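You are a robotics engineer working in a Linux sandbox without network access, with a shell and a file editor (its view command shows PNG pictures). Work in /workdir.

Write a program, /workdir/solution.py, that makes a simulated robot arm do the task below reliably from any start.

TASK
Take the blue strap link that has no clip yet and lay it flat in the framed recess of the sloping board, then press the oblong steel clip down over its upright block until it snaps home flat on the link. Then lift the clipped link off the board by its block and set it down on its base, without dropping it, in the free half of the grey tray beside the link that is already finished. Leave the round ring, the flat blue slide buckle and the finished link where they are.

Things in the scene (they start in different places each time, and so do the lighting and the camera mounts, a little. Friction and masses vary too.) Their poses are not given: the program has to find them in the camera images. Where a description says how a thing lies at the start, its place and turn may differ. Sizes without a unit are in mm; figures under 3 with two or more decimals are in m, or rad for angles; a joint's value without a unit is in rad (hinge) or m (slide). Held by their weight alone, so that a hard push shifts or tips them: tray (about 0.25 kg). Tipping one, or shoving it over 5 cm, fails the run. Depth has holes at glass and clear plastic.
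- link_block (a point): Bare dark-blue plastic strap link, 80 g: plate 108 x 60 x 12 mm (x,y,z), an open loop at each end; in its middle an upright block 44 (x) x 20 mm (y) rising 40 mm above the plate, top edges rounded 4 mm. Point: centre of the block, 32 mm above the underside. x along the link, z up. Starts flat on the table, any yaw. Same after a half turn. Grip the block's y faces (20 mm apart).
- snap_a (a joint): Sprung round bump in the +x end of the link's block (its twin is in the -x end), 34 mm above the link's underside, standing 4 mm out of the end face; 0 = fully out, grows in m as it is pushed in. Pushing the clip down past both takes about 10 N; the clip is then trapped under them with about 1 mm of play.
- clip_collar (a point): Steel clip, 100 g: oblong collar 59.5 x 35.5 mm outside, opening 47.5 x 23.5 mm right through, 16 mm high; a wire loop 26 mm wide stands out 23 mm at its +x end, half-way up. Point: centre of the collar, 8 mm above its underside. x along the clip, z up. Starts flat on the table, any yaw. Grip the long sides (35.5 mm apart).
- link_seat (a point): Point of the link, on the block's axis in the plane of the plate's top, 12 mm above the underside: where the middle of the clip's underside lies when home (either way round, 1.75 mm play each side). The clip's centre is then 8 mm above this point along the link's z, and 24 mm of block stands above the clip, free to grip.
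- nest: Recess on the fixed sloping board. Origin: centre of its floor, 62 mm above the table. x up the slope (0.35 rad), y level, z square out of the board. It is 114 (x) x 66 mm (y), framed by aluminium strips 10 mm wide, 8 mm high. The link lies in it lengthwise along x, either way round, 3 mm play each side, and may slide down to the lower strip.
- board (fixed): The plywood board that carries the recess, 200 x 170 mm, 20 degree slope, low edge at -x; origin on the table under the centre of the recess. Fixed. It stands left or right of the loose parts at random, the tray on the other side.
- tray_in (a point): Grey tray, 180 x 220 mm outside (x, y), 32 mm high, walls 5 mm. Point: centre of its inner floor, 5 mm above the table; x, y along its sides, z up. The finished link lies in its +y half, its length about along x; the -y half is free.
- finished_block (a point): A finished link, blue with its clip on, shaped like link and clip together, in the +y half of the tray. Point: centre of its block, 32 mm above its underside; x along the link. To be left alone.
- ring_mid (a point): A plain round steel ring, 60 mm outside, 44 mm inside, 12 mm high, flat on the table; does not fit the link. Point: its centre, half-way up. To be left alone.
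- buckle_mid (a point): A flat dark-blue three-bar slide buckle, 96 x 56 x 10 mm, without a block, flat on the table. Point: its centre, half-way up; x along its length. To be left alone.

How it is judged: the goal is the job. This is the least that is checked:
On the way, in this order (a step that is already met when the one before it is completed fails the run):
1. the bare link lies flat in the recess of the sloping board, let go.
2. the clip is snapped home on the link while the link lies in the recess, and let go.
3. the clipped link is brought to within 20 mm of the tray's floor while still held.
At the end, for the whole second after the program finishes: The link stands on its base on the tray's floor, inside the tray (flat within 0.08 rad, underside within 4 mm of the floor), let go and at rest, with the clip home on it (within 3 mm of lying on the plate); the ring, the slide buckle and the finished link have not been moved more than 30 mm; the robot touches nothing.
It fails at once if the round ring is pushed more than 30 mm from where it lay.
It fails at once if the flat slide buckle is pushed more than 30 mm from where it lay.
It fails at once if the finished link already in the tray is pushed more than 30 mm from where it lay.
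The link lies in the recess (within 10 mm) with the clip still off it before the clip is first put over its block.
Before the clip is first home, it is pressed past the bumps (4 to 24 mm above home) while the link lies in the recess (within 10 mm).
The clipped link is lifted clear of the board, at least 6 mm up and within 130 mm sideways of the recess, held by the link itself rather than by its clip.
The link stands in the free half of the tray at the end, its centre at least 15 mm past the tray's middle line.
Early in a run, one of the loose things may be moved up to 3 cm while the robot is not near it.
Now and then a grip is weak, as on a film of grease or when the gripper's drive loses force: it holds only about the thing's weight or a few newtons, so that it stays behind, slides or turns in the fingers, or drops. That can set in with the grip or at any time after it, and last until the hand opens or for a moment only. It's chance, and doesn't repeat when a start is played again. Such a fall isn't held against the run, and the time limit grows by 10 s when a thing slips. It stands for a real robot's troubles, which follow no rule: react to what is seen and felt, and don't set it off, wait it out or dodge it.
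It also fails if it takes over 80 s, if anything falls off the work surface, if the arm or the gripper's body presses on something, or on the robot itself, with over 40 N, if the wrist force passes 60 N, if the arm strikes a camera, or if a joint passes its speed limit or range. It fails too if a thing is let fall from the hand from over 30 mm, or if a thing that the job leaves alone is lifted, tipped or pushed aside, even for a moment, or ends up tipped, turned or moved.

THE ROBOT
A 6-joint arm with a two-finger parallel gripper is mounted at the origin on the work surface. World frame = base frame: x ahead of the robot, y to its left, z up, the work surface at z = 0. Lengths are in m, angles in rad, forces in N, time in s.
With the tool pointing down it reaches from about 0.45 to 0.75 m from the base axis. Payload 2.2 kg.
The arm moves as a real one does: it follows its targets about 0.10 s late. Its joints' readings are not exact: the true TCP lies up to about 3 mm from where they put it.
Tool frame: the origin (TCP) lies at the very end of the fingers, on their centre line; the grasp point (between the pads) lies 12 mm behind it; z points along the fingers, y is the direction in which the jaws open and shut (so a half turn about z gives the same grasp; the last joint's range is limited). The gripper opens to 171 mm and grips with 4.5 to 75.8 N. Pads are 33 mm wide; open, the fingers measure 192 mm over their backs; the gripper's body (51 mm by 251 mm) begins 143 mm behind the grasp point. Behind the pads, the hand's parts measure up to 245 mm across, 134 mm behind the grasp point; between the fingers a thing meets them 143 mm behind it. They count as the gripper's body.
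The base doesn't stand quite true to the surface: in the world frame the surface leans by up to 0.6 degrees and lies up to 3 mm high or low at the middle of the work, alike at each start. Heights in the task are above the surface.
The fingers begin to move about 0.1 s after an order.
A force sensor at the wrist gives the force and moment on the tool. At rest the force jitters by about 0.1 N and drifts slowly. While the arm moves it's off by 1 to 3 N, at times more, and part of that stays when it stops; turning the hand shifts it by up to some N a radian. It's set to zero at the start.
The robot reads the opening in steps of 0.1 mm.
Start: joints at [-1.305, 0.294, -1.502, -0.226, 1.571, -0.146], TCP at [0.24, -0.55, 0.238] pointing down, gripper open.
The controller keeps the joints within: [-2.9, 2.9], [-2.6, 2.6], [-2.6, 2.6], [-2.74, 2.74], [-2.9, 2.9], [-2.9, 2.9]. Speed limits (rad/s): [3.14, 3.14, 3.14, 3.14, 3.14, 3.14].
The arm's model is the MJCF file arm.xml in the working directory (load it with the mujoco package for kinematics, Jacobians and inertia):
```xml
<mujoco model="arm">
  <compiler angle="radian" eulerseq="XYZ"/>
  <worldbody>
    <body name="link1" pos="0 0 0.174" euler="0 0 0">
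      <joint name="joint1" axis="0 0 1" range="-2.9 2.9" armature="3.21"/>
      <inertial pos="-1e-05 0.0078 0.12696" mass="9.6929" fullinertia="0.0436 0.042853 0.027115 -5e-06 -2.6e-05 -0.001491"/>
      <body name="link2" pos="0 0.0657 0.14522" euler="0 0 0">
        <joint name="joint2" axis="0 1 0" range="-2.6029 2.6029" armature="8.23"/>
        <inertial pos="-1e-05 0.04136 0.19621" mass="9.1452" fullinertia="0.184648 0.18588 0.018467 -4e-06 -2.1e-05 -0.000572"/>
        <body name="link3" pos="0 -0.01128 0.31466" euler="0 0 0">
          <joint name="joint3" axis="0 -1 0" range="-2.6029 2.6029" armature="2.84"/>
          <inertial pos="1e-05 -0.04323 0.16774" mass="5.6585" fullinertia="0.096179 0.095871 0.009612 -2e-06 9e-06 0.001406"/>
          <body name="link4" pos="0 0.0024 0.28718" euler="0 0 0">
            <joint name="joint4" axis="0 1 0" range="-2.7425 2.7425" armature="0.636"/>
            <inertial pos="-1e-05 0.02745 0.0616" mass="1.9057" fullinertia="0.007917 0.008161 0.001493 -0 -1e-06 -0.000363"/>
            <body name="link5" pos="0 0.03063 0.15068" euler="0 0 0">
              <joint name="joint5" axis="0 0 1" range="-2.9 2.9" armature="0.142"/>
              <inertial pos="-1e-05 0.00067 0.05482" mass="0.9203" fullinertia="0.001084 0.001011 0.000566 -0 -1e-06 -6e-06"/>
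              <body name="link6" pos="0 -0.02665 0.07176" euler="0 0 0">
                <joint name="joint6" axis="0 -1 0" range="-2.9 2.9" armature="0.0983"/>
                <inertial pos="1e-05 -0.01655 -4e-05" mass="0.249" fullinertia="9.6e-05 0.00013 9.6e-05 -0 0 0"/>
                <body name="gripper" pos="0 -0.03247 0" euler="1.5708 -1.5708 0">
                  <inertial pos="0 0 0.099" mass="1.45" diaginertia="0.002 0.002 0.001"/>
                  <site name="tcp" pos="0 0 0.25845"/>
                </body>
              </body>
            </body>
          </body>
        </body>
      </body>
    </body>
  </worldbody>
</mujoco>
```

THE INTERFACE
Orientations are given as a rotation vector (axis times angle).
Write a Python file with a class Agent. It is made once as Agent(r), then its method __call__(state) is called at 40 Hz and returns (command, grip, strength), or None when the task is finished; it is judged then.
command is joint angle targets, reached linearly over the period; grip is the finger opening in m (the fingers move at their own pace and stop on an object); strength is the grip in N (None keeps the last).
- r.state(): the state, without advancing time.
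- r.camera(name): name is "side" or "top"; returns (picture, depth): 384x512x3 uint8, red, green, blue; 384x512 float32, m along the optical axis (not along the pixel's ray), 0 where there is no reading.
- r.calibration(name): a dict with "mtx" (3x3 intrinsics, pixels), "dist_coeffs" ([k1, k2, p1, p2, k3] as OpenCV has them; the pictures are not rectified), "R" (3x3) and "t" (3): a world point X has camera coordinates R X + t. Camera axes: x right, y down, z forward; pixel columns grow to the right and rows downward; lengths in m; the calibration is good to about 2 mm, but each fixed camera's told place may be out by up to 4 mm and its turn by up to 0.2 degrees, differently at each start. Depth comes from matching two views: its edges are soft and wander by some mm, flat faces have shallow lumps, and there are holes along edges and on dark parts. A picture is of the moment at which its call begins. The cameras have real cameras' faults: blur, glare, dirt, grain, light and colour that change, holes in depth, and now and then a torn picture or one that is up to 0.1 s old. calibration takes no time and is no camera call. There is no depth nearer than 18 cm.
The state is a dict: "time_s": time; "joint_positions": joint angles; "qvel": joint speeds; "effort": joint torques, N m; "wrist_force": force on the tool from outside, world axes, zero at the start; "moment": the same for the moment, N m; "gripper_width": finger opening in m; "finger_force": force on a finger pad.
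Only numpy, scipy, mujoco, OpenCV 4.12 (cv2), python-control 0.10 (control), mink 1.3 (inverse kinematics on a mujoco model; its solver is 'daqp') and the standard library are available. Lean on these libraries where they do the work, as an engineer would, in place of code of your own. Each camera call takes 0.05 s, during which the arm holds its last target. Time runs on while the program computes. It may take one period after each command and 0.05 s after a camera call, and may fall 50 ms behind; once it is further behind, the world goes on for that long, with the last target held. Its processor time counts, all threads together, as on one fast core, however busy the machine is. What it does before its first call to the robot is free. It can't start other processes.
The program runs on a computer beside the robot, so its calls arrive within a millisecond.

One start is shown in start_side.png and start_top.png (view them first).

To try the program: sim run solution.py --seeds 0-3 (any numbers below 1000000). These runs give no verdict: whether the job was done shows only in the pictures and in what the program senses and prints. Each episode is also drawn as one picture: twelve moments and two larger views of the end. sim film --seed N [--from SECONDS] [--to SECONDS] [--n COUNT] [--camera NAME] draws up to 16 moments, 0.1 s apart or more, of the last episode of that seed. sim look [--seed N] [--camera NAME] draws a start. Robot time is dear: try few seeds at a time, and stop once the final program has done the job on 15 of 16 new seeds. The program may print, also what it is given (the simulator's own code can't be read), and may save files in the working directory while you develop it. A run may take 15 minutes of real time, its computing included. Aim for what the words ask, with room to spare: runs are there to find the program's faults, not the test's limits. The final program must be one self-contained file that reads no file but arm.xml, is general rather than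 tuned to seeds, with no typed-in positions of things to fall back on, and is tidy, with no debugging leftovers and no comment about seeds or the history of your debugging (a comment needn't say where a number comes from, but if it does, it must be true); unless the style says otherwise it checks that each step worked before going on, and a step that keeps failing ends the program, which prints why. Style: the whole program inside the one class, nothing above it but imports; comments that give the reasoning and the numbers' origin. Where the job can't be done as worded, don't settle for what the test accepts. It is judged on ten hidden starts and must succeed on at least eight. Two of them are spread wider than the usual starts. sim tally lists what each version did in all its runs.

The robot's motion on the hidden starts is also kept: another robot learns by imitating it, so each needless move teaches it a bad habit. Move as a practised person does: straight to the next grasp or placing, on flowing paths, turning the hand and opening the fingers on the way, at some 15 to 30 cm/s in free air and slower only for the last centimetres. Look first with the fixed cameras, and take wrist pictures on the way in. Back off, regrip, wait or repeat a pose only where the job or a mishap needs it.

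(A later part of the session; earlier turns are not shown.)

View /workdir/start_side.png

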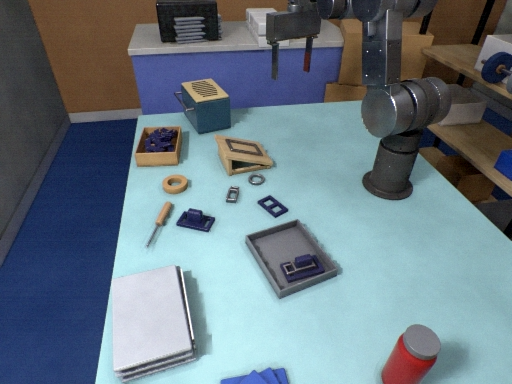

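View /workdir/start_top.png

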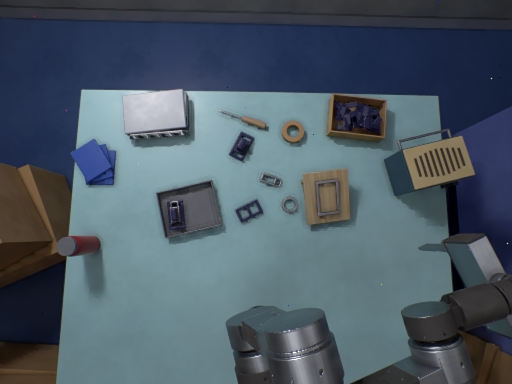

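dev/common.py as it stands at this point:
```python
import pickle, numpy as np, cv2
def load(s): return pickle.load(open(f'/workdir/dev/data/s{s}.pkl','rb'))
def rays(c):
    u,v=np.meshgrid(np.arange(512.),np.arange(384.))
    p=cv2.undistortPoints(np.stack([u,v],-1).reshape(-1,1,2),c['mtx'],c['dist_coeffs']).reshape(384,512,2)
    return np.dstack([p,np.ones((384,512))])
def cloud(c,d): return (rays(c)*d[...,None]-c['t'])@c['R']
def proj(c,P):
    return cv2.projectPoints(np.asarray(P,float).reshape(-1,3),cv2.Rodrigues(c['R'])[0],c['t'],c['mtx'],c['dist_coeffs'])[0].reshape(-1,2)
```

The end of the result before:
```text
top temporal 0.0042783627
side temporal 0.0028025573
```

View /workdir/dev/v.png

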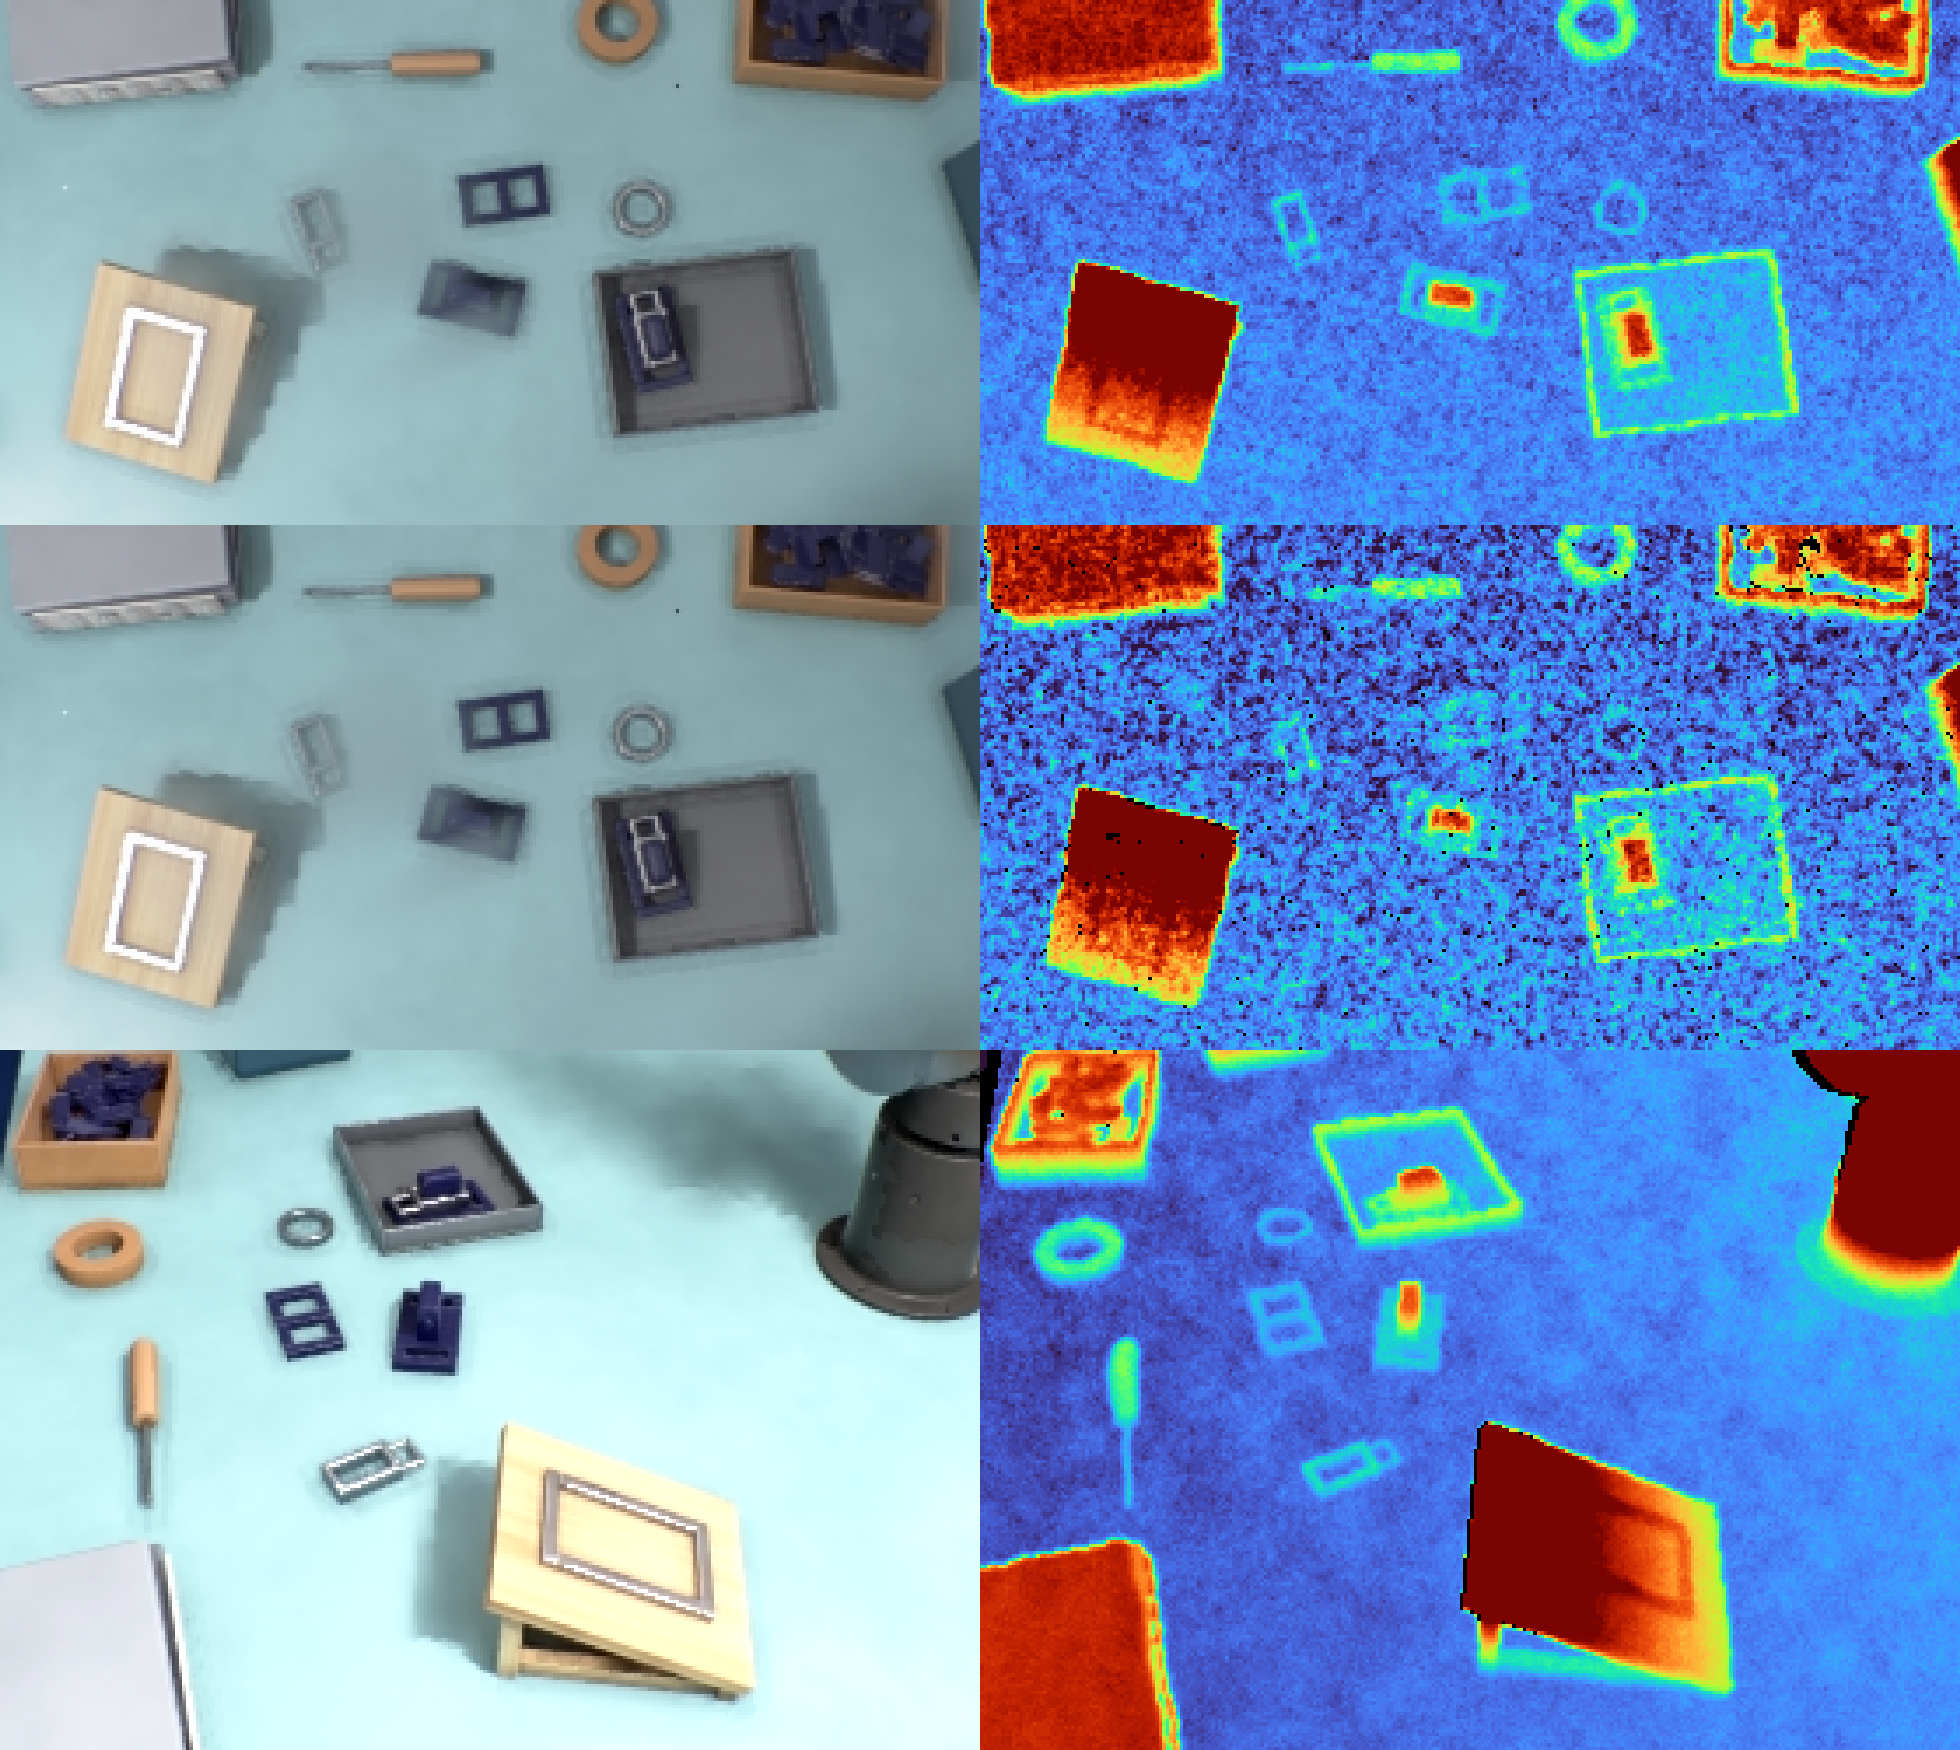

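```bash
cd /workdir; sim look --seed 3 --camera foo; sim look --seed 3; ls pics; cat > dev/v2.py <<'E'
import sys; sys.path.insert(0,'dev')
from common import *
import warnings; warnings.simplefilter('ignore')
import mujoco
m=mujoco.MjModel.from_xml_path('arm.xml'); dd=mujoco.MjData(m)
np.set_printoptions(precision=4,suppress=True,linewidth=150)
for s in range(12):
    d=load(s); dd.qpos[:]=d['state']['joint_positions']; mujoco.mj_kinematics(m,dd)
    o=[]
    for n in ('top','side'):
        c=d[n]['cal']; D=np.array([f[1] for f in d[n]['f']]); D[D==0]=np.nan
        P=cloud(c,np.nanmean(D,0)).reshape(-1,3)
        k=(P[:,0]>.35)&(P[:,0]<.8)&(abs(P[:,1])<.45)&(abs(P[:,2])<.02); P=P[k]
        A=np.c_[P[:,0]-.6,P[:,1],np.ones(len(P))]; w=np.ones(len(P),bool)
        for i in range(5):
            x=np.linalg.lstsq(A[w],P[w,2],rcond=None)[0]; r=P[:,2]-A@x; w=abs(r)<2.5*r[w].std()
        o+=list(x)+[r[w].std()]
    print(s,dd.qpos,dd.site_xpos[0],np.array(o)*1000)
print(dd.site_xmat.reshape(3,3))
E
python dev/v2.py
```

```text
picture: /workdir/pics/look_2.png
look_2.png
0 [-1.3055  0.2943 -1.5125 -0.2204  1.5708 -0.1463] [ 0.2386 -0.5444  0.2322] [-10.8951  -1.6125  -3.8927   2.4365 -11.9938  -0.6888  -5.7206   1.3115]
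1 [-1.3055  0.2943 -1.5125 -0.2204  1.5708 -0.1463] [ 0.2386 -0.5444  0.2322] [-7.8817  4.1799 -3.6088  2.5983 -8.7495 -1.8262 -5.6069  2.0935]
2 [-1.3055  0.2943 -1.5125 -0.2204  1.5708 -0.1463] [ 0.2386 -0.5444  0.2322] [-8.0267 -2.9057  1.2069  2.3653 -4.6258 -0.3959 -5.6139  1.3011]
3 [-1.3055  0.2943 -1.5125 -0.2204  1.5708 -0.1463] [ 0.2386 -0.5444  0.2322] [-9.0136 -2.4649 -3.8311  2.5969 -8.728  -5.0424 -0.1946  1.7183]
4 [-1.3055  0.2943 -1.5125 -0.2204  1.5708 -0.1463] [ 0.2386 -0.5444  0.2322] [-10.319   -4.4151  -3.8811   2.4566  -8.172    0.5164  -8.2449   1.28  ]
5 [-1.3055  0.2943 -1.5125 -0.2204  1.5708 -0.1463] [ 0.2386 -0.5444  0.2322] [-7.3616  0.6085 -4.422   2.3723 -6.0117  3.3998 -3.4536  2.0778]
6 [-1.3055  0.2943 -1.5125 -0.2204  1.5708 -0.1463] [ 0.2386 -0.5444  0.2322] [-7.6761 -6.8875 -3.4663  2.5305 -4.8576 -2.7378 -3.2278  1.3421]
7 [-1.3055  0.2943 -1.5125 -0.2204  1.5708 -0.1463] [ 0.2386 -0.5444  0.2322] [ -5.6798  -0.0995  -4.6729   2.5064 -11.3009   0.2655  -3.0533   1.9792]
8 [-1.3055  0.2943 -1.5125 -0.2204  1.5708 -0.1463] [ 0.2386 -0.5444  0.2322] [-8.2021 -3.5271 -0.5112  2.449  -9.4655 -4.11   -0.2279  1.3293]
9 [-1.3055  0.2943 -1.5125 -0.2204  1.5708 -0.1463] [ 0.2386 -0.5444  0.2322] [-4.0246  0.1689 -0.1777  2.856  -7.3189  4.8052 -7.4714  2.0137]
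10 [-1.3055  0.2943 -1.5125 -0.2204  1.5708 -0.1463] [ 0.2386 -0.5444  0.2322] [-11.5864  -1.4685  -3.2651   2.6081  -9.8416   0.3808  -5.4878   1.4132]
11 [-1.3055  0.2943 -1.5125 -0.2204  1.5708 -0.1463] [ 0.2386 -0.5444  0.2322] [-11.6521  -2.9676   1.6737   2.5582  -8.9297  -0.6203  -2.9978   1.322 ]
[[ 0.4001 -0.9165 -0.0041]
 [-0.9164 -0.4001  0.0151]
 [-0.0154 -0.0023 -0.9999]]
refused: cameras: side, top
```

View /workdir/pics/look_2.png

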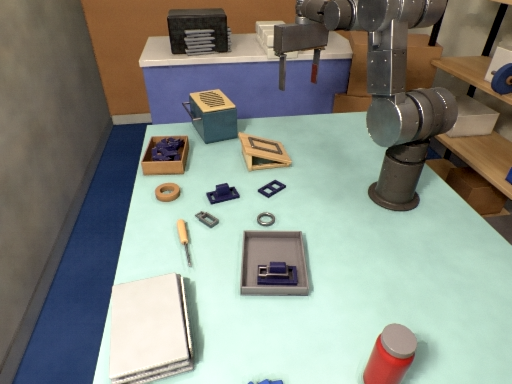

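```bash
cd /workdir; cat > dev/t1.py <<'E'
import numpy as np, mujoco, pickle, time
from scipy.spatial.transform import Rotation as Ro
class Agent:
    def __init__(s, r):
        s.r=r; s.m=mujoco.MjModel.from_xml_path('arm.xml'); s.d=mujoco.MjData(s.m); s.g=s.run(); s.log=[]; s.pics=[]; s.w=.17
    def fk(s,q):
        s.d.qpos[:]=q; mujoco.mj_kinematics(s.m,s.d); mujoco.mj_comPos(s.m,s.d)
        return s.d.site_xpos[0].copy(), s.d.site_xmat[0].reshape(3,3).copy()
    def ik(s,p,R,q):
        q=q.copy(); J=np.zeros((6,6))
        for i in range(5):
            a,B=s.fk(q); mujoco.mj_jacSite(s.m,s.d,J[:3],J[3:],0)
            q+=np.linalg.solve(J,np.r_[p-a,Ro.from_matrix(R@B.T).as_rotvec()])
        return q
    def move(s,p,R,T):
        a,B=s.fk(s.q); rv=Ro.from_matrix(R@B.T).as_rotvec(); n=int(T*40)
        for i in range(1,n+1):
            u=i/n; u=u**3*(10-15*u+6*u*u)
            s.q=s.ik(a+u*(np.array(p)-a),Ro.from_rotvec(u*rv).as_matrix()@B,s.q); yield
    def wait(s,T):
        for i in range(int(T*40)): yield
    def snap(s):
        o={'state':s.r.state()}
        for n in('top','side'): o[n]={'cal':s.r.calibration(n),'f':[s.r.camera(n) for i in range(6 if n=='side' else 2)]}
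        s.pics.append(o)
    def run(s):
        s.q=np.array([-1.305, 0.294, -1.502, -0.226, 1.571, -0.146])
        D=lambda y,t=0:Ro.from_euler('ZY',[y,-t]).as_matrix()@np.diag([1,-1,-1.])
        yield from s.wait(.5)
        s.w=.06
        yield from s.move([.55,-.05,.15],D(0),2.5); yield from s.wait(.8); s.snap()
        yield from s.move([.6,.35,.25],D(0),2); yield from s.wait(.6); s.snap()
        yield from s.move([.6,.35,.25],D(1.45),1.2); yield from s.wait(.6); s.snap()
        s.w=.02
        yield from s.move([.6,.35,.25],D(.7),1); yield from s.wait(.6); s.snap()
        s.w=0
        yield from s.move([.65,.25,.2],D(0,.35),1); yield from s.wait(.6)
        for i in range(40):
            a,B=s.fk(s.q); s.q=s.ik(a+B[:,2]*.0005,B,s.q); yield
        yield from s.wait(.6)
        yield from s.move([.5,.1,.1],D(0),1.5); yield from s.wait(.4)
        yield from s.move([.5,.1,.015],D(0),.8); yield from s.wait(.4)
        f0=s.st['wrist_force']
        for i in range(120):
            a,B=s.fk(s.q); s.q=s.ik(a+B[:,2]*.0002,B,s.q); yield
            if s.st['wrist_force'][2]-f0[2]>12: break
        yield from s.wait(.5)
        yield from s.move([.5,.1,.03],D(0),.5); yield from s.wait(.3)
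        pickle.dump((s.log,s.pics),open('/workdir/dev/t1.pkl','wb'))
    def __call__(s, st):
        s.st=st
        try: next(s.g)
        except StopIteration: return None
        s.log.append((st,s.q.copy(),s.w))
        return s.q,s.w,30
E
sim run dev/t1.py --seeds 3
cat > dev/p1.py <<'E'
import pickle,numpy as np,mujoco,matplotlib; matplotlib.use('Agg'); import matplotlib.pyplot as plt
log,pics=pickle.load(open('dev/t1.pkl','rb'))
m=mujoco.MjModel.from_xml_path('arm.xml'); d=mujoco.MjData(m)
def fk(q): d.qpos[:]=q; mujoco.mj_kinematics(m,d); return d.site_xpos[0].copy()
g=lambda k:np.array([l[0][k] for l in log]); t=g('time_s'); qc=np.array([l[1] for l in log]); q=g('joint_positions')
f,a=plt.subplots(7,1,figsize=(18,18),sharex=True)
a[0].plot(t,[fk(x) for x in q]); a[1].plot(t,q-qc); a[1].set_ylim(-.015,.015); a[2].plot(t,[1e3*(fk(x)-fk(y)) for x,y in zip(q,qc)]); a[2].set_ylim(-8,8)
a[3].plot(t,g('wrist_force')); a[4].plot(t,g('moment')); a[5].plot(t,g('gripper_width')); a[5].plot(t,g('finger_force')/300); a[6].plot(t,g('effort'))
for x in a:x.grid()
plt.tight_layout(); plt.savefig('dev/p.png',dpi=90)
E
python dev/p1.py
```

View /workdir/dev/p.png

```text
seed 3: ran (21.4 s)
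  peaks (forces smoothed over 0.04 s; joint_speed as a share of its limit): {'wrist_N': 15.19, 'joint_speed': 0.71}
seed 3 drawn, picture: /workdir/pics/film_13_3.png
1 run
```

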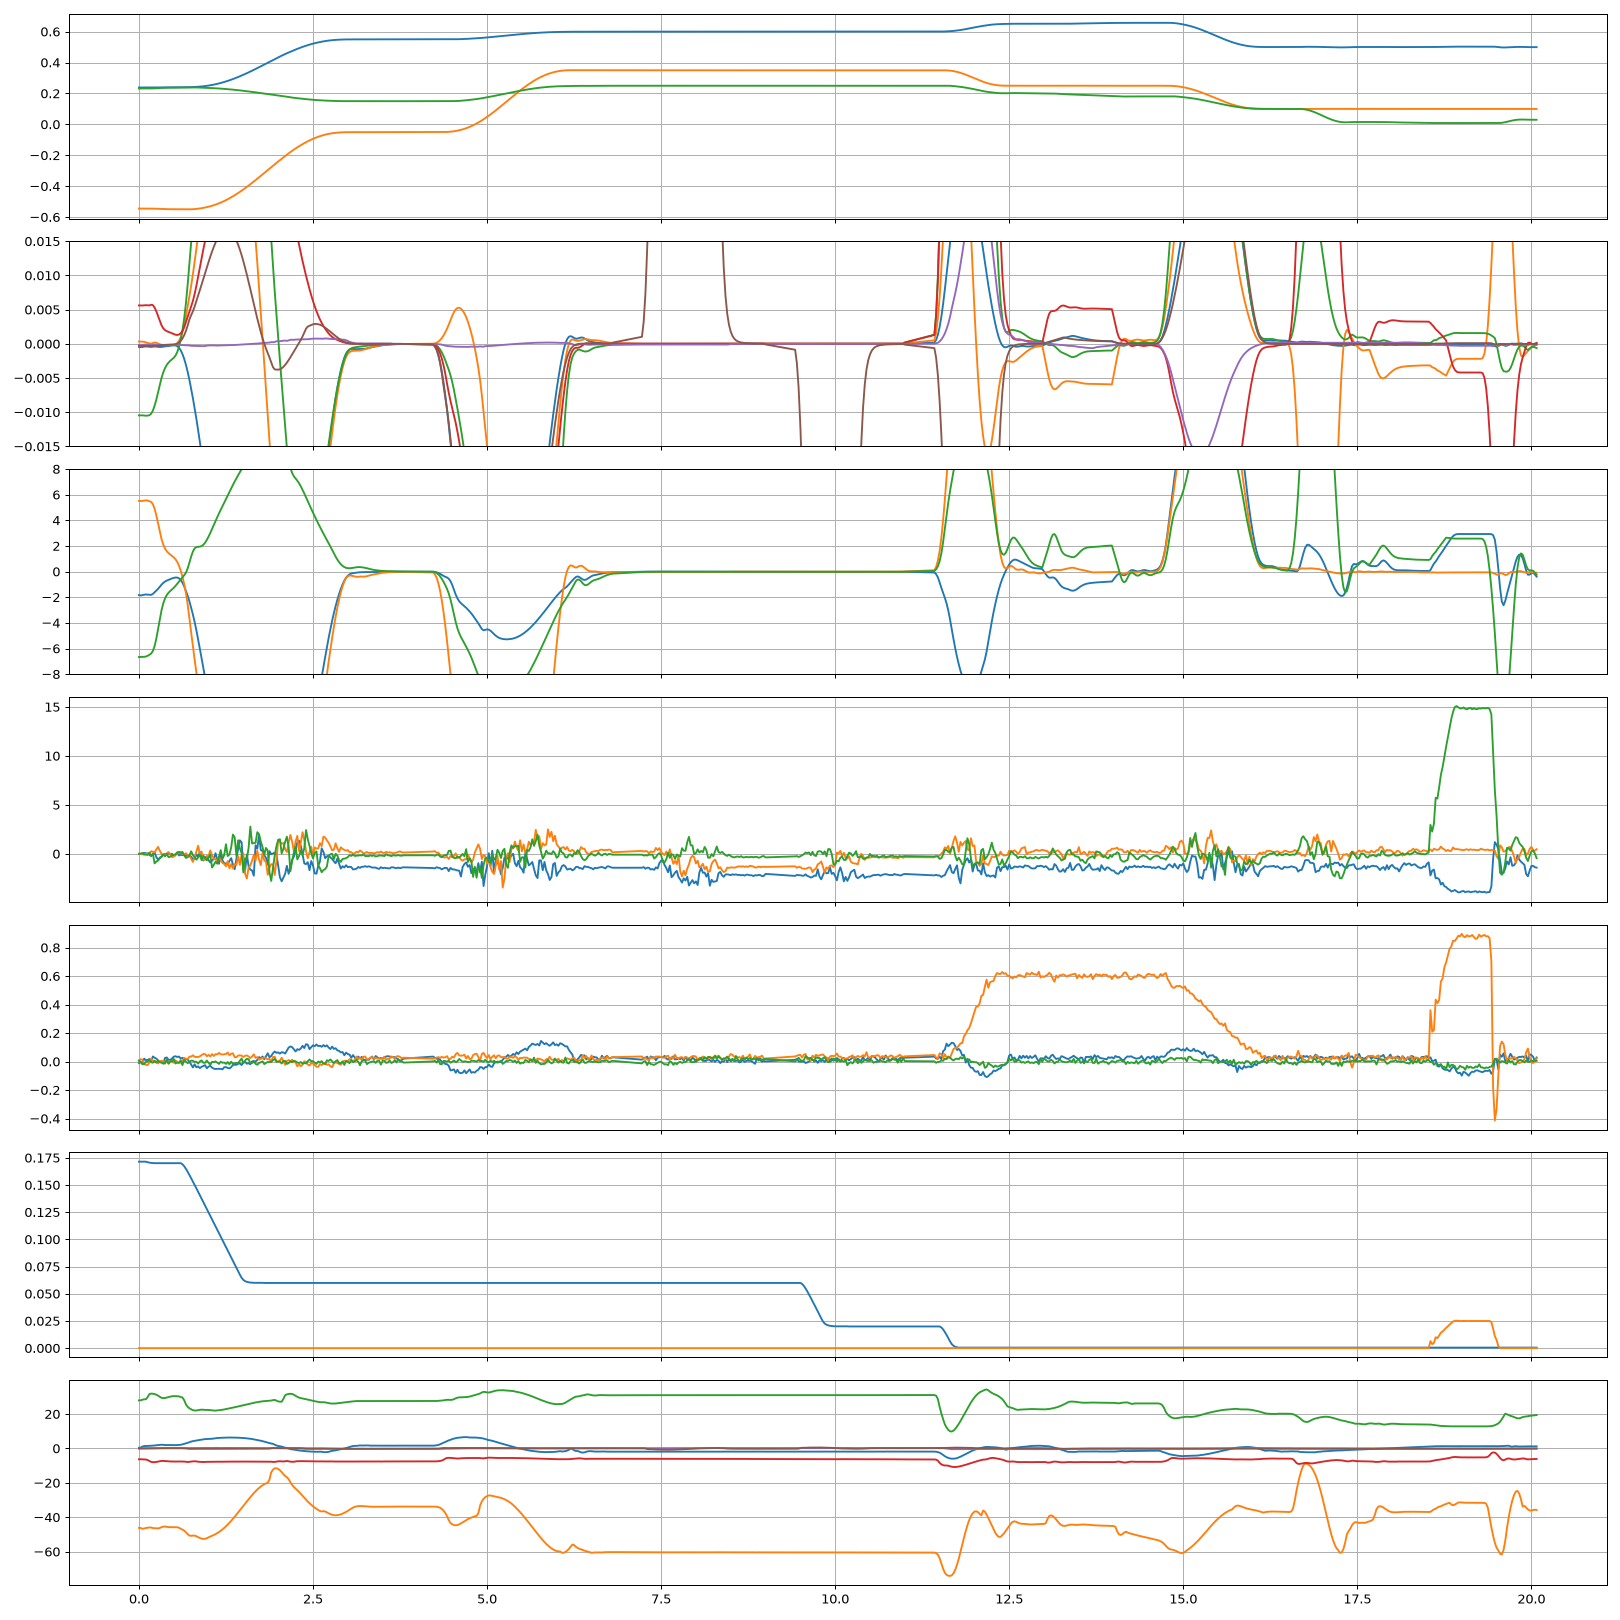

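View /workdir/pics/film_13_3.png

```bash
cd /workdir; cat > dev/p2.py <<'E'
import sys; sys.path.insert(0,'dev')
from common import *
import warnings; warnings.simplefilter('ignore')
import mujoco,matplotlib; matplotlib.use('Agg'); import matplotlib.pyplot as plt
log,pics=pickle.load(open('dev/t1.pkl','rb'))
m=mujoco.MjModel.from_xml_path('arm.xml'); d=mujoco.MjData(m)
def fk(q): d.qpos[:]=q; mujoco.mj_kinematics(m,d); return d.site_xpos[0].copy(),d.site_xmat[0].reshape(3,3).copy()
np.set_printoptions(precision=4,suppress=True,linewidth=150)
for l in log:
    if 18.3<l[0]['time_s']<19: print(round(l[0]['time_s'],3),fk(l[0]['joint_positions'])[0],fk(l[1])[0],l[0]['wrist_force'],l[0]['moment'],l[0]['finger_force'])
f,a=plt.subplots(4,4,figsize=(20,20))
for i,o in enumerate(pics):
    p,R=fk(o['state']['joint_positions']); c=o['side']['cal']; fs=o['side']['f']
    im=np.mean([f[0] for f in fs],0).astype(np.uint8); D=np.array([f[1] for f in fs]); D[D==0]=np.nan; D=np.nanmedian(D,0)
    u=proj(c,p-R[:,2]*.08)[0].astype(int); h=60 if i else 45
    sl=np.s_[max(0,u[1]-h):u[1]+h,u[0]-h:u[0]+h]
    a[i,0].imshow(im[sl]); z=(c['R']@p+c['t'])[2]; a[i,1].imshow(D[sl],vmin=z-.15,vmax=z+.05,cmap='turbo')
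    P=(cloud(c,D).reshape(-1,3)-p)@R*1000; P=P[(abs(P[:,0])<50)&(abs(P[:,1])<140)&(P[:,2]<30)&(P[:,2]>-200)]
    a[i,2].plot(P[:,0],-P[:,2],'.',ms=3); a[i,3].plot(P[:,1],-P[:,2],'.',ms=3)
    for k in(2,3): a[i,k].set_aspect(1); a[i,k].grid()
    print(o['state']['gripper_width'])
plt.tight_layout(); plt.savefig('dev/p.png',dpi=90)
E
python dev/p2.py
```

View /workdir/dev/p.png

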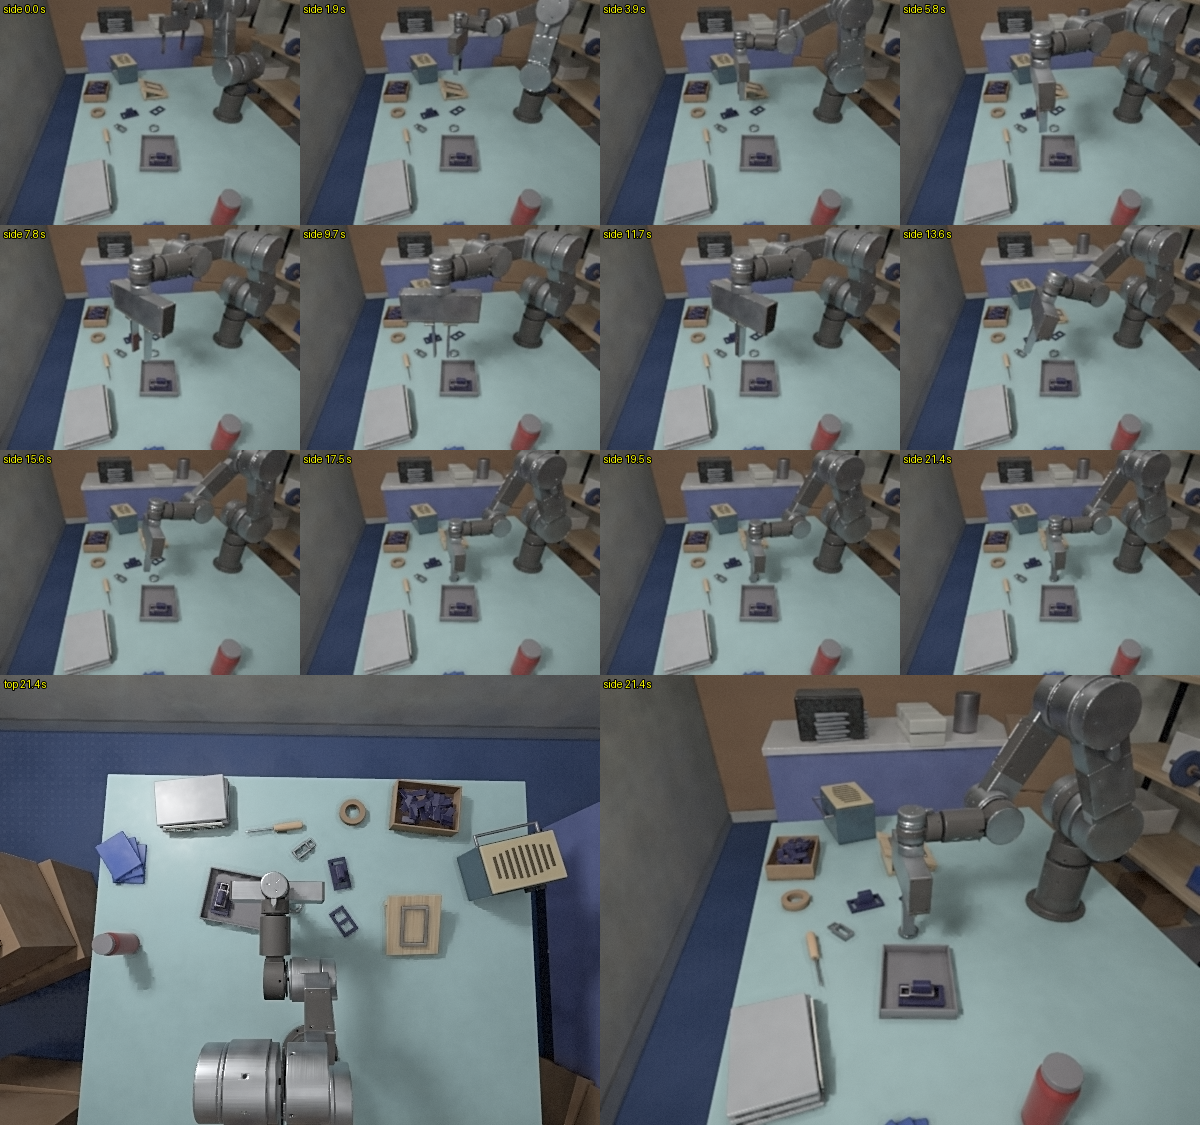

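```text
18.325 [0.5001 0.1    0.0107] [0.5    0.1    0.0098] [-1.0612  0.4097  0.2668] [0.0151 0.0297 0.0049] 0.0
18.35 [0.5001 0.1    0.0105] [0.5    0.1    0.0096] [-1.2204  0.4648  0.1101] [ 0.027   0.0275 -0.0061] 0.0
18.375 [0.5001 0.1    0.0103] [0.5    0.1    0.0094] [-1.369   0.3563  0.0588] [0.0184 0.0246 0.0153] 0.0
18.4 [0.5001 0.0999 0.0101] [0.5    0.1    0.0092] [-1.4272  0.2057 -0.0081] [ 0.016   0.007  -0.0091] 0.0
18.425 [0.5001 0.0999 0.0099] [0.5   0.1   0.009] [-1.4476  0.2353 -0.0362] [ 0.0332  0.03   -0.0107] 0.0
18.45 [0.5001 0.0999 0.0097] [0.5    0.1    0.0088] [-1.287   0.3758 -0.0144] [0.0324 0.0168 0.0068] 0.0
18.475 [0.5001 0.0999 0.0095] [0.5    0.1    0.0086] [-1.3382  0.324  -0.0633] [ 0.0346  0.0353 -0.0003] 0.0
18.5 [0.5    0.0999 0.0093] [0.5    0.1    0.0084] [-1.0108  0.2642  0.0517] [0.0386 0.0111 0.008 ] 0.0
18.525 [0.5    0.0999 0.0091] [0.5    0.1    0.0082] [-0.8698  0.3425  0.13  ] [0.0243 0.0193 0.0101] 0.0
18.55 [0.5001 0.0999 0.009 ] [0.5   0.1   0.008] [-2.2064  0.448   2.9616] [ 0.0302  0.3608 -0.0034] 1.9475213547416104
18.575 [0.5004 0.0999 0.009 ] [0.5    0.1    0.0078] [-1.7059  0.2561  2.2695] [ 0.0034  0.2103 -0.002 ] 1.0983301653322997
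18.6 [0.5006 0.0999 0.009 ] [0.5    0.1    0.0076] [-1.6066  0.5221  3.0853] [ 0.006   0.2197 -0.0223] 1.4781275728126975
18.625 [0.5008 0.0999 0.0089] [0.5    0.1    0.0074] [-2.503   0.4389  5.7239] [ 0.0139  0.4349 -0.0119] 3.002304409147598
18.65 [0.501  0.0999 0.0089] [0.5    0.1    0.0072] [-2.4679  0.409   5.6399] [-0.0311  0.4107 -0.0184] 2.775929880123762
18.675 [0.5012 0.0999 0.0089] [0.5   0.1   0.007] [-2.6071  0.4676  6.7786] [-0.0348  0.4328 -0.025 ] 3.4609205195302195
18.7 [0.5014 0.0999 0.0089] [0.5    0.1    0.0068] [-3.1357  0.7405  8.0696] [-0.0214  0.5614 -0.0176] 4.281125138428408
18.725 [0.5016 0.0999 0.0089] [0.5    0.1    0.0066] [-2.9473  0.5399  8.8591] [-0.0472  0.5838 -0.0371] 4.583162704881403
18.75 [0.5018 0.0999 0.0089] [0.5    0.1    0.0064] [-3.307   0.4533  9.8981] [-0.0563  0.6616 -0.0351] 5.1169324318609455
18.775 [0.502  0.0999 0.0088] [0.5    0.1    0.0062] [-3.3842  0.2824 10.9311] [-0.0573  0.6958 -0.056 ] 5.57377773169236
18.8 [0.5022 0.0999 0.0088] [0.5    0.1    0.0062] [-3.5741  0.4073 11.9015] [-0.0593  0.7438 -0.0059] 6.017534704703138
18.825 [0.5024 0.0999 0.0088] [0.5    0.1    0.0062] [-3.6728  0.2843 12.9035] [-0.069   0.7921 -0.0395] 6.495328368065003
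18.85 [0.5026 0.0999 0.0088] [0.5    0.1    0.0062] [-3.8398  0.3209 13.7904] [-0.0503  0.8092 -0.0232] 6.943476140912566
18.875 [0.5028 0.0999 0.0088] [0.5    0.1    0.0062] [-3.7906  0.6531 14.4911] [-0.0359  0.8483 -0.0237] 7.3460737651471675
18.9 [0.5029 0.0999 0.0088] [0.5    0.1    0.0062] [-3.6935  0.4733 14.9885] [-0.0436  0.8467 -0.0318] 7.525930864829036
18.925 [0.5029 0.0999 0.0088] [0.5    0.1    0.0062] [-3.8103  0.4896 15.0815] [-0.0698  0.8635 -0.0563] 7.566304293045221
18.95 [0.5029 0.0999 0.0088] [0.5    0.1    0.0062] [-3.9364  0.4653 14.9641] [-0.0821  0.883  -0.0461] 7.5446385642766245
18.975 [0.5029 0.0999 0.0088] [0.5    0.1    0.0062] [-3.9213  0.4343 14.8444] [-0.0776  0.8795 -0.0296] 7.46670417296329
0.059944
0.059944
0.059944
0.019939
```

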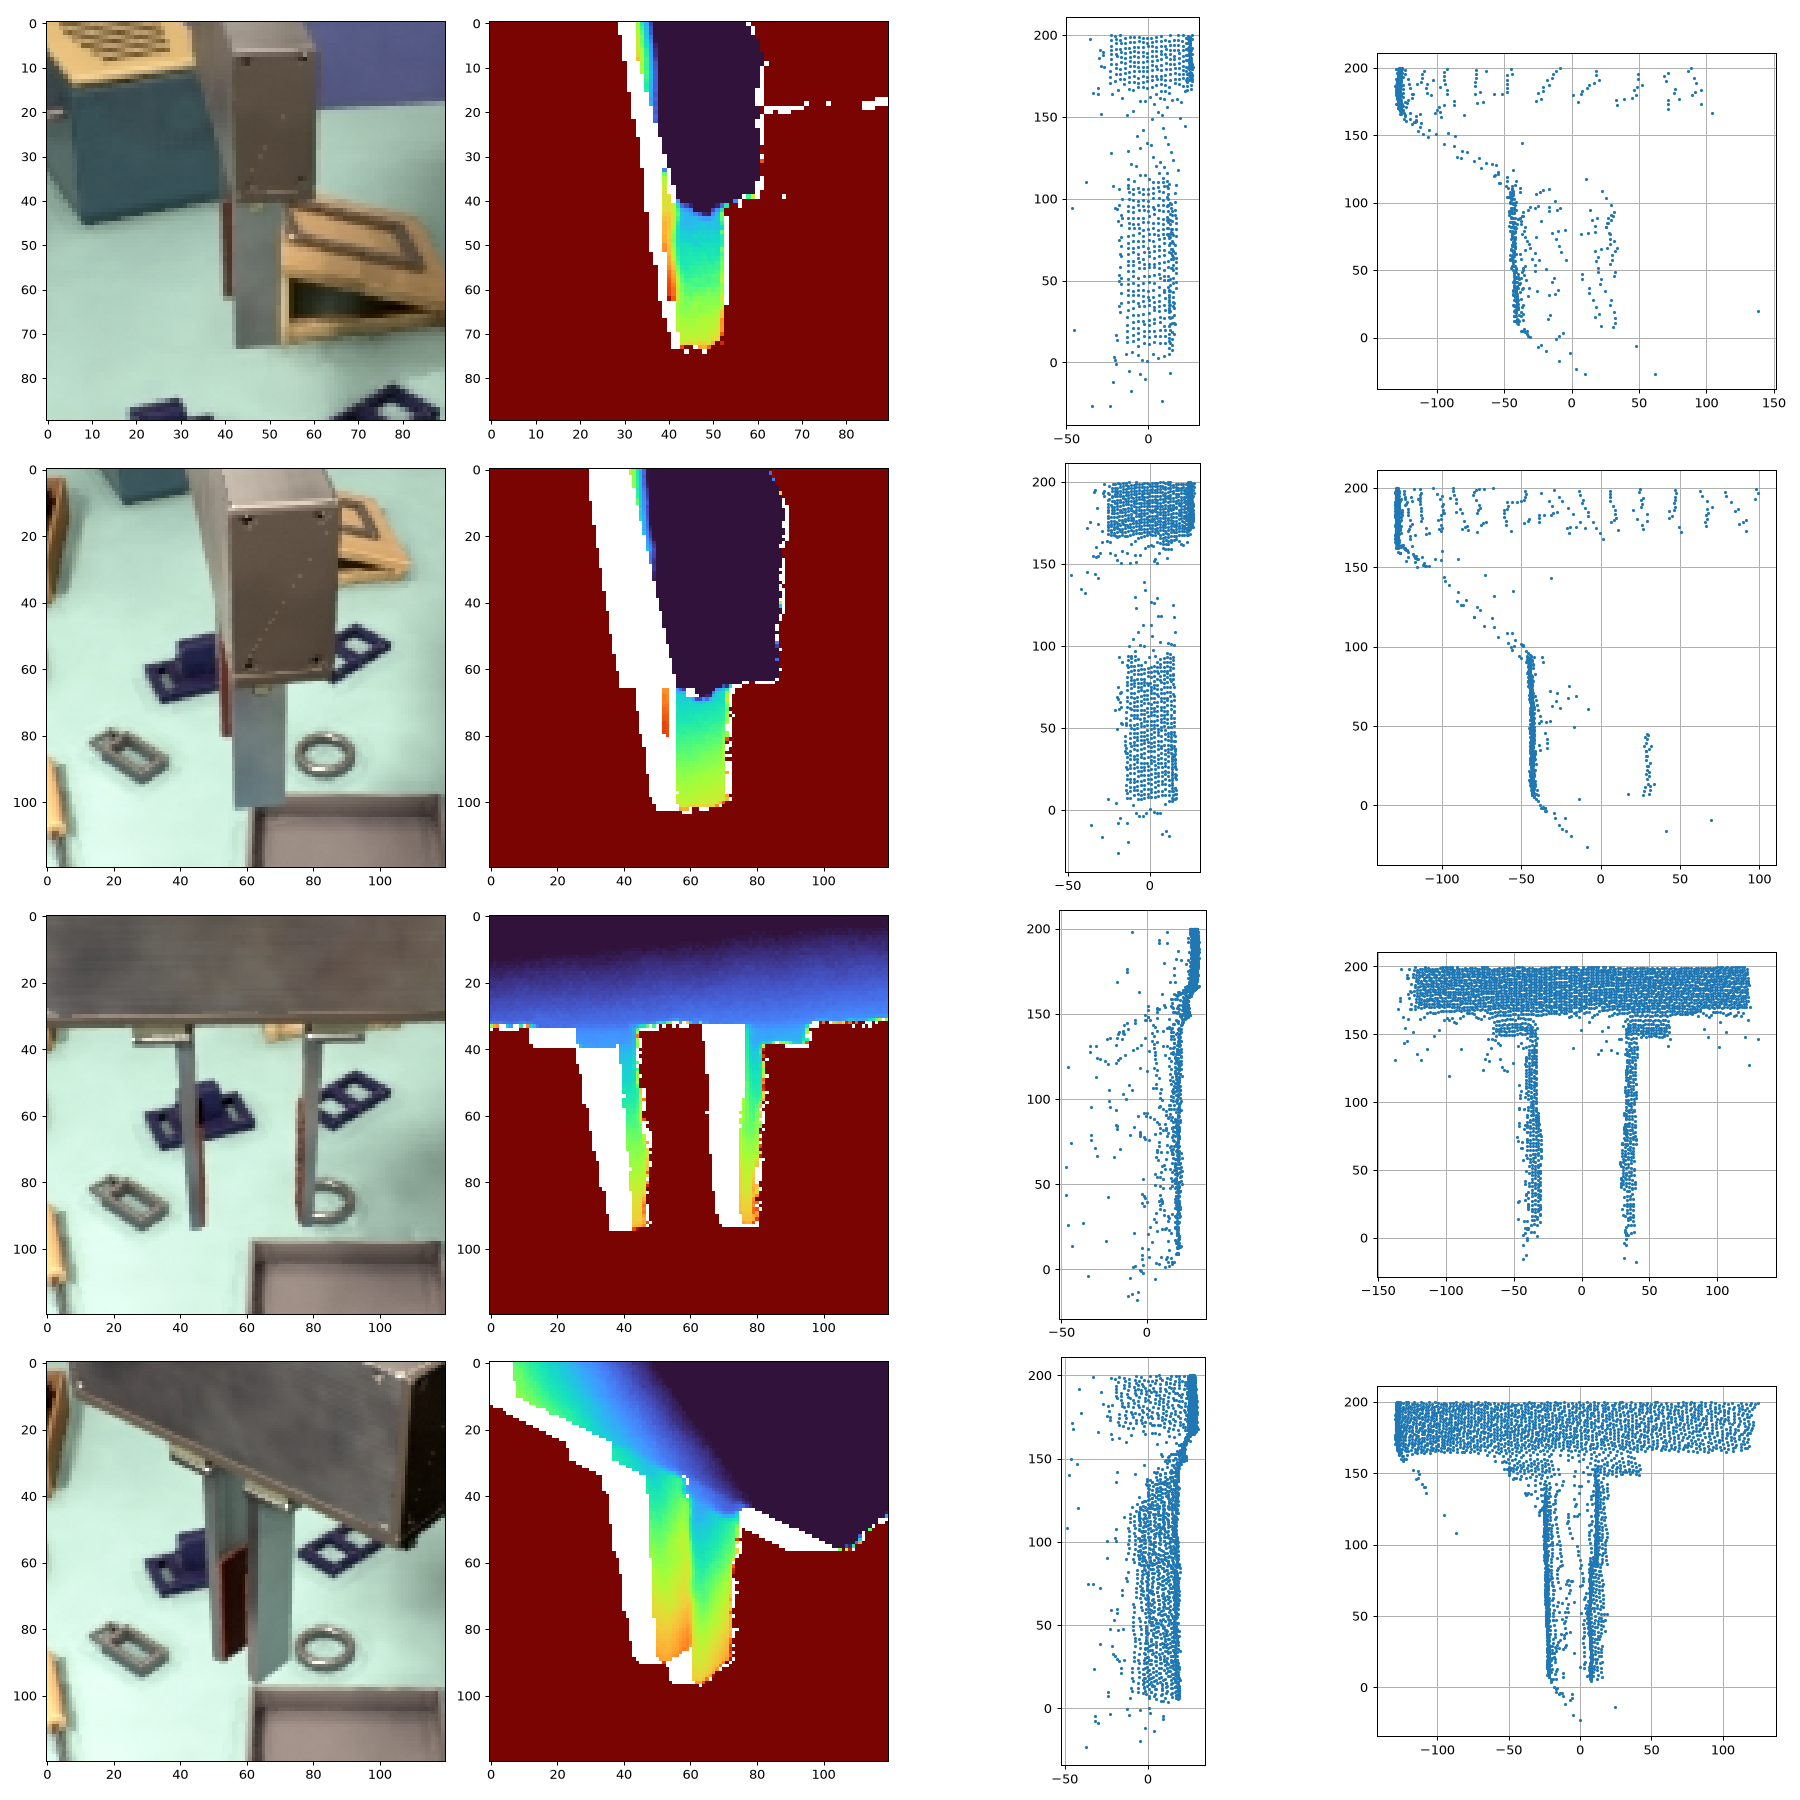

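```bash
cd /workdir; cat > dev/b.py <<'E'
import mujoco,numpy as np,time
print(mujoco.mj_multiRay.__doc__)
x='<mujoco><worldbody><geom type="plane" size="0 0 1"/>'
rng=np.random.default_rng(0)
for b in range(9):
    x+=f'<body mocap="true" pos="{b*.12} 0 0">'+''.join('<geom type="box" size=".02 .005 .01" pos="%f %f %f"/>'%tuple(rng.uniform(-.03,.03,3)) for i in range(7))+'</body>'
m=mujoco.MjModel.from_xml_string(x+'</worldbody></mujoco>'); d=mujoco.MjData(m); mujoco.mj_forward(m,d)
n=10000; o=np.array([0,1,.8]); v=np.c_[rng.uniform(-.07,.07,(n,2)),np.zeros(n)]-o
g=np.zeros(n,np.int32); dist=np.zeros(n); nr=np.zeros(n*3)
t=time.process_time()
for i in range(20): mujoco.mj_multiRay(m,d,o,v.ravel(),None,1,-1,g,dist,nr,n,10.)
print((time.process_time()-t)/20,(g>0).mean(),dist[:3])
E
python dev/b.py
```

```text
mj_multiRay(m: mujoco._structs.MjModel, d: mujoco._structs.MjData, pnt: typing.Annotated[numpy.typing.NDArray[numpy.float64], "[3, 1]"], vec: typing.Annotated[numpy.typing.NDArray[numpy.float64], "[m, 1]"], geomgroup: typing.Annotated[numpy.typing.NDArray[numpy.uint8], "[6, 1]"] | None, flg_static: bool, bodyexclude: typing.SupportsInt | typing.SupportsIndex, geomid: typing.Annotated[numpy.typing.NDArray[numpy.int32], "[m, 1]", "flags.writeable"], dist: typing.Annotated[numpy.typing.NDArray[numpy.float64], "[m, 1]", "flags.writeable"], normal: typing.Annotated[numpy.typing.NDArray[numpy.float64], "[m, 1]", "flags.writeable"] | None, nray: typing.SupportsInt | typing.SupportsIndex, cutoff: typing.SupportsFloat | typing.SupportsIndex) -> None

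Intersect multiple rays emanating from a single point, compute normals if given. Similar semantics to mj_ray, but vec, normal and dist are arrays. Geoms further than cutoff are ignored.

0.0057527124999999955 0.2373 [0.98097774 0.98445988 1.        ]
```

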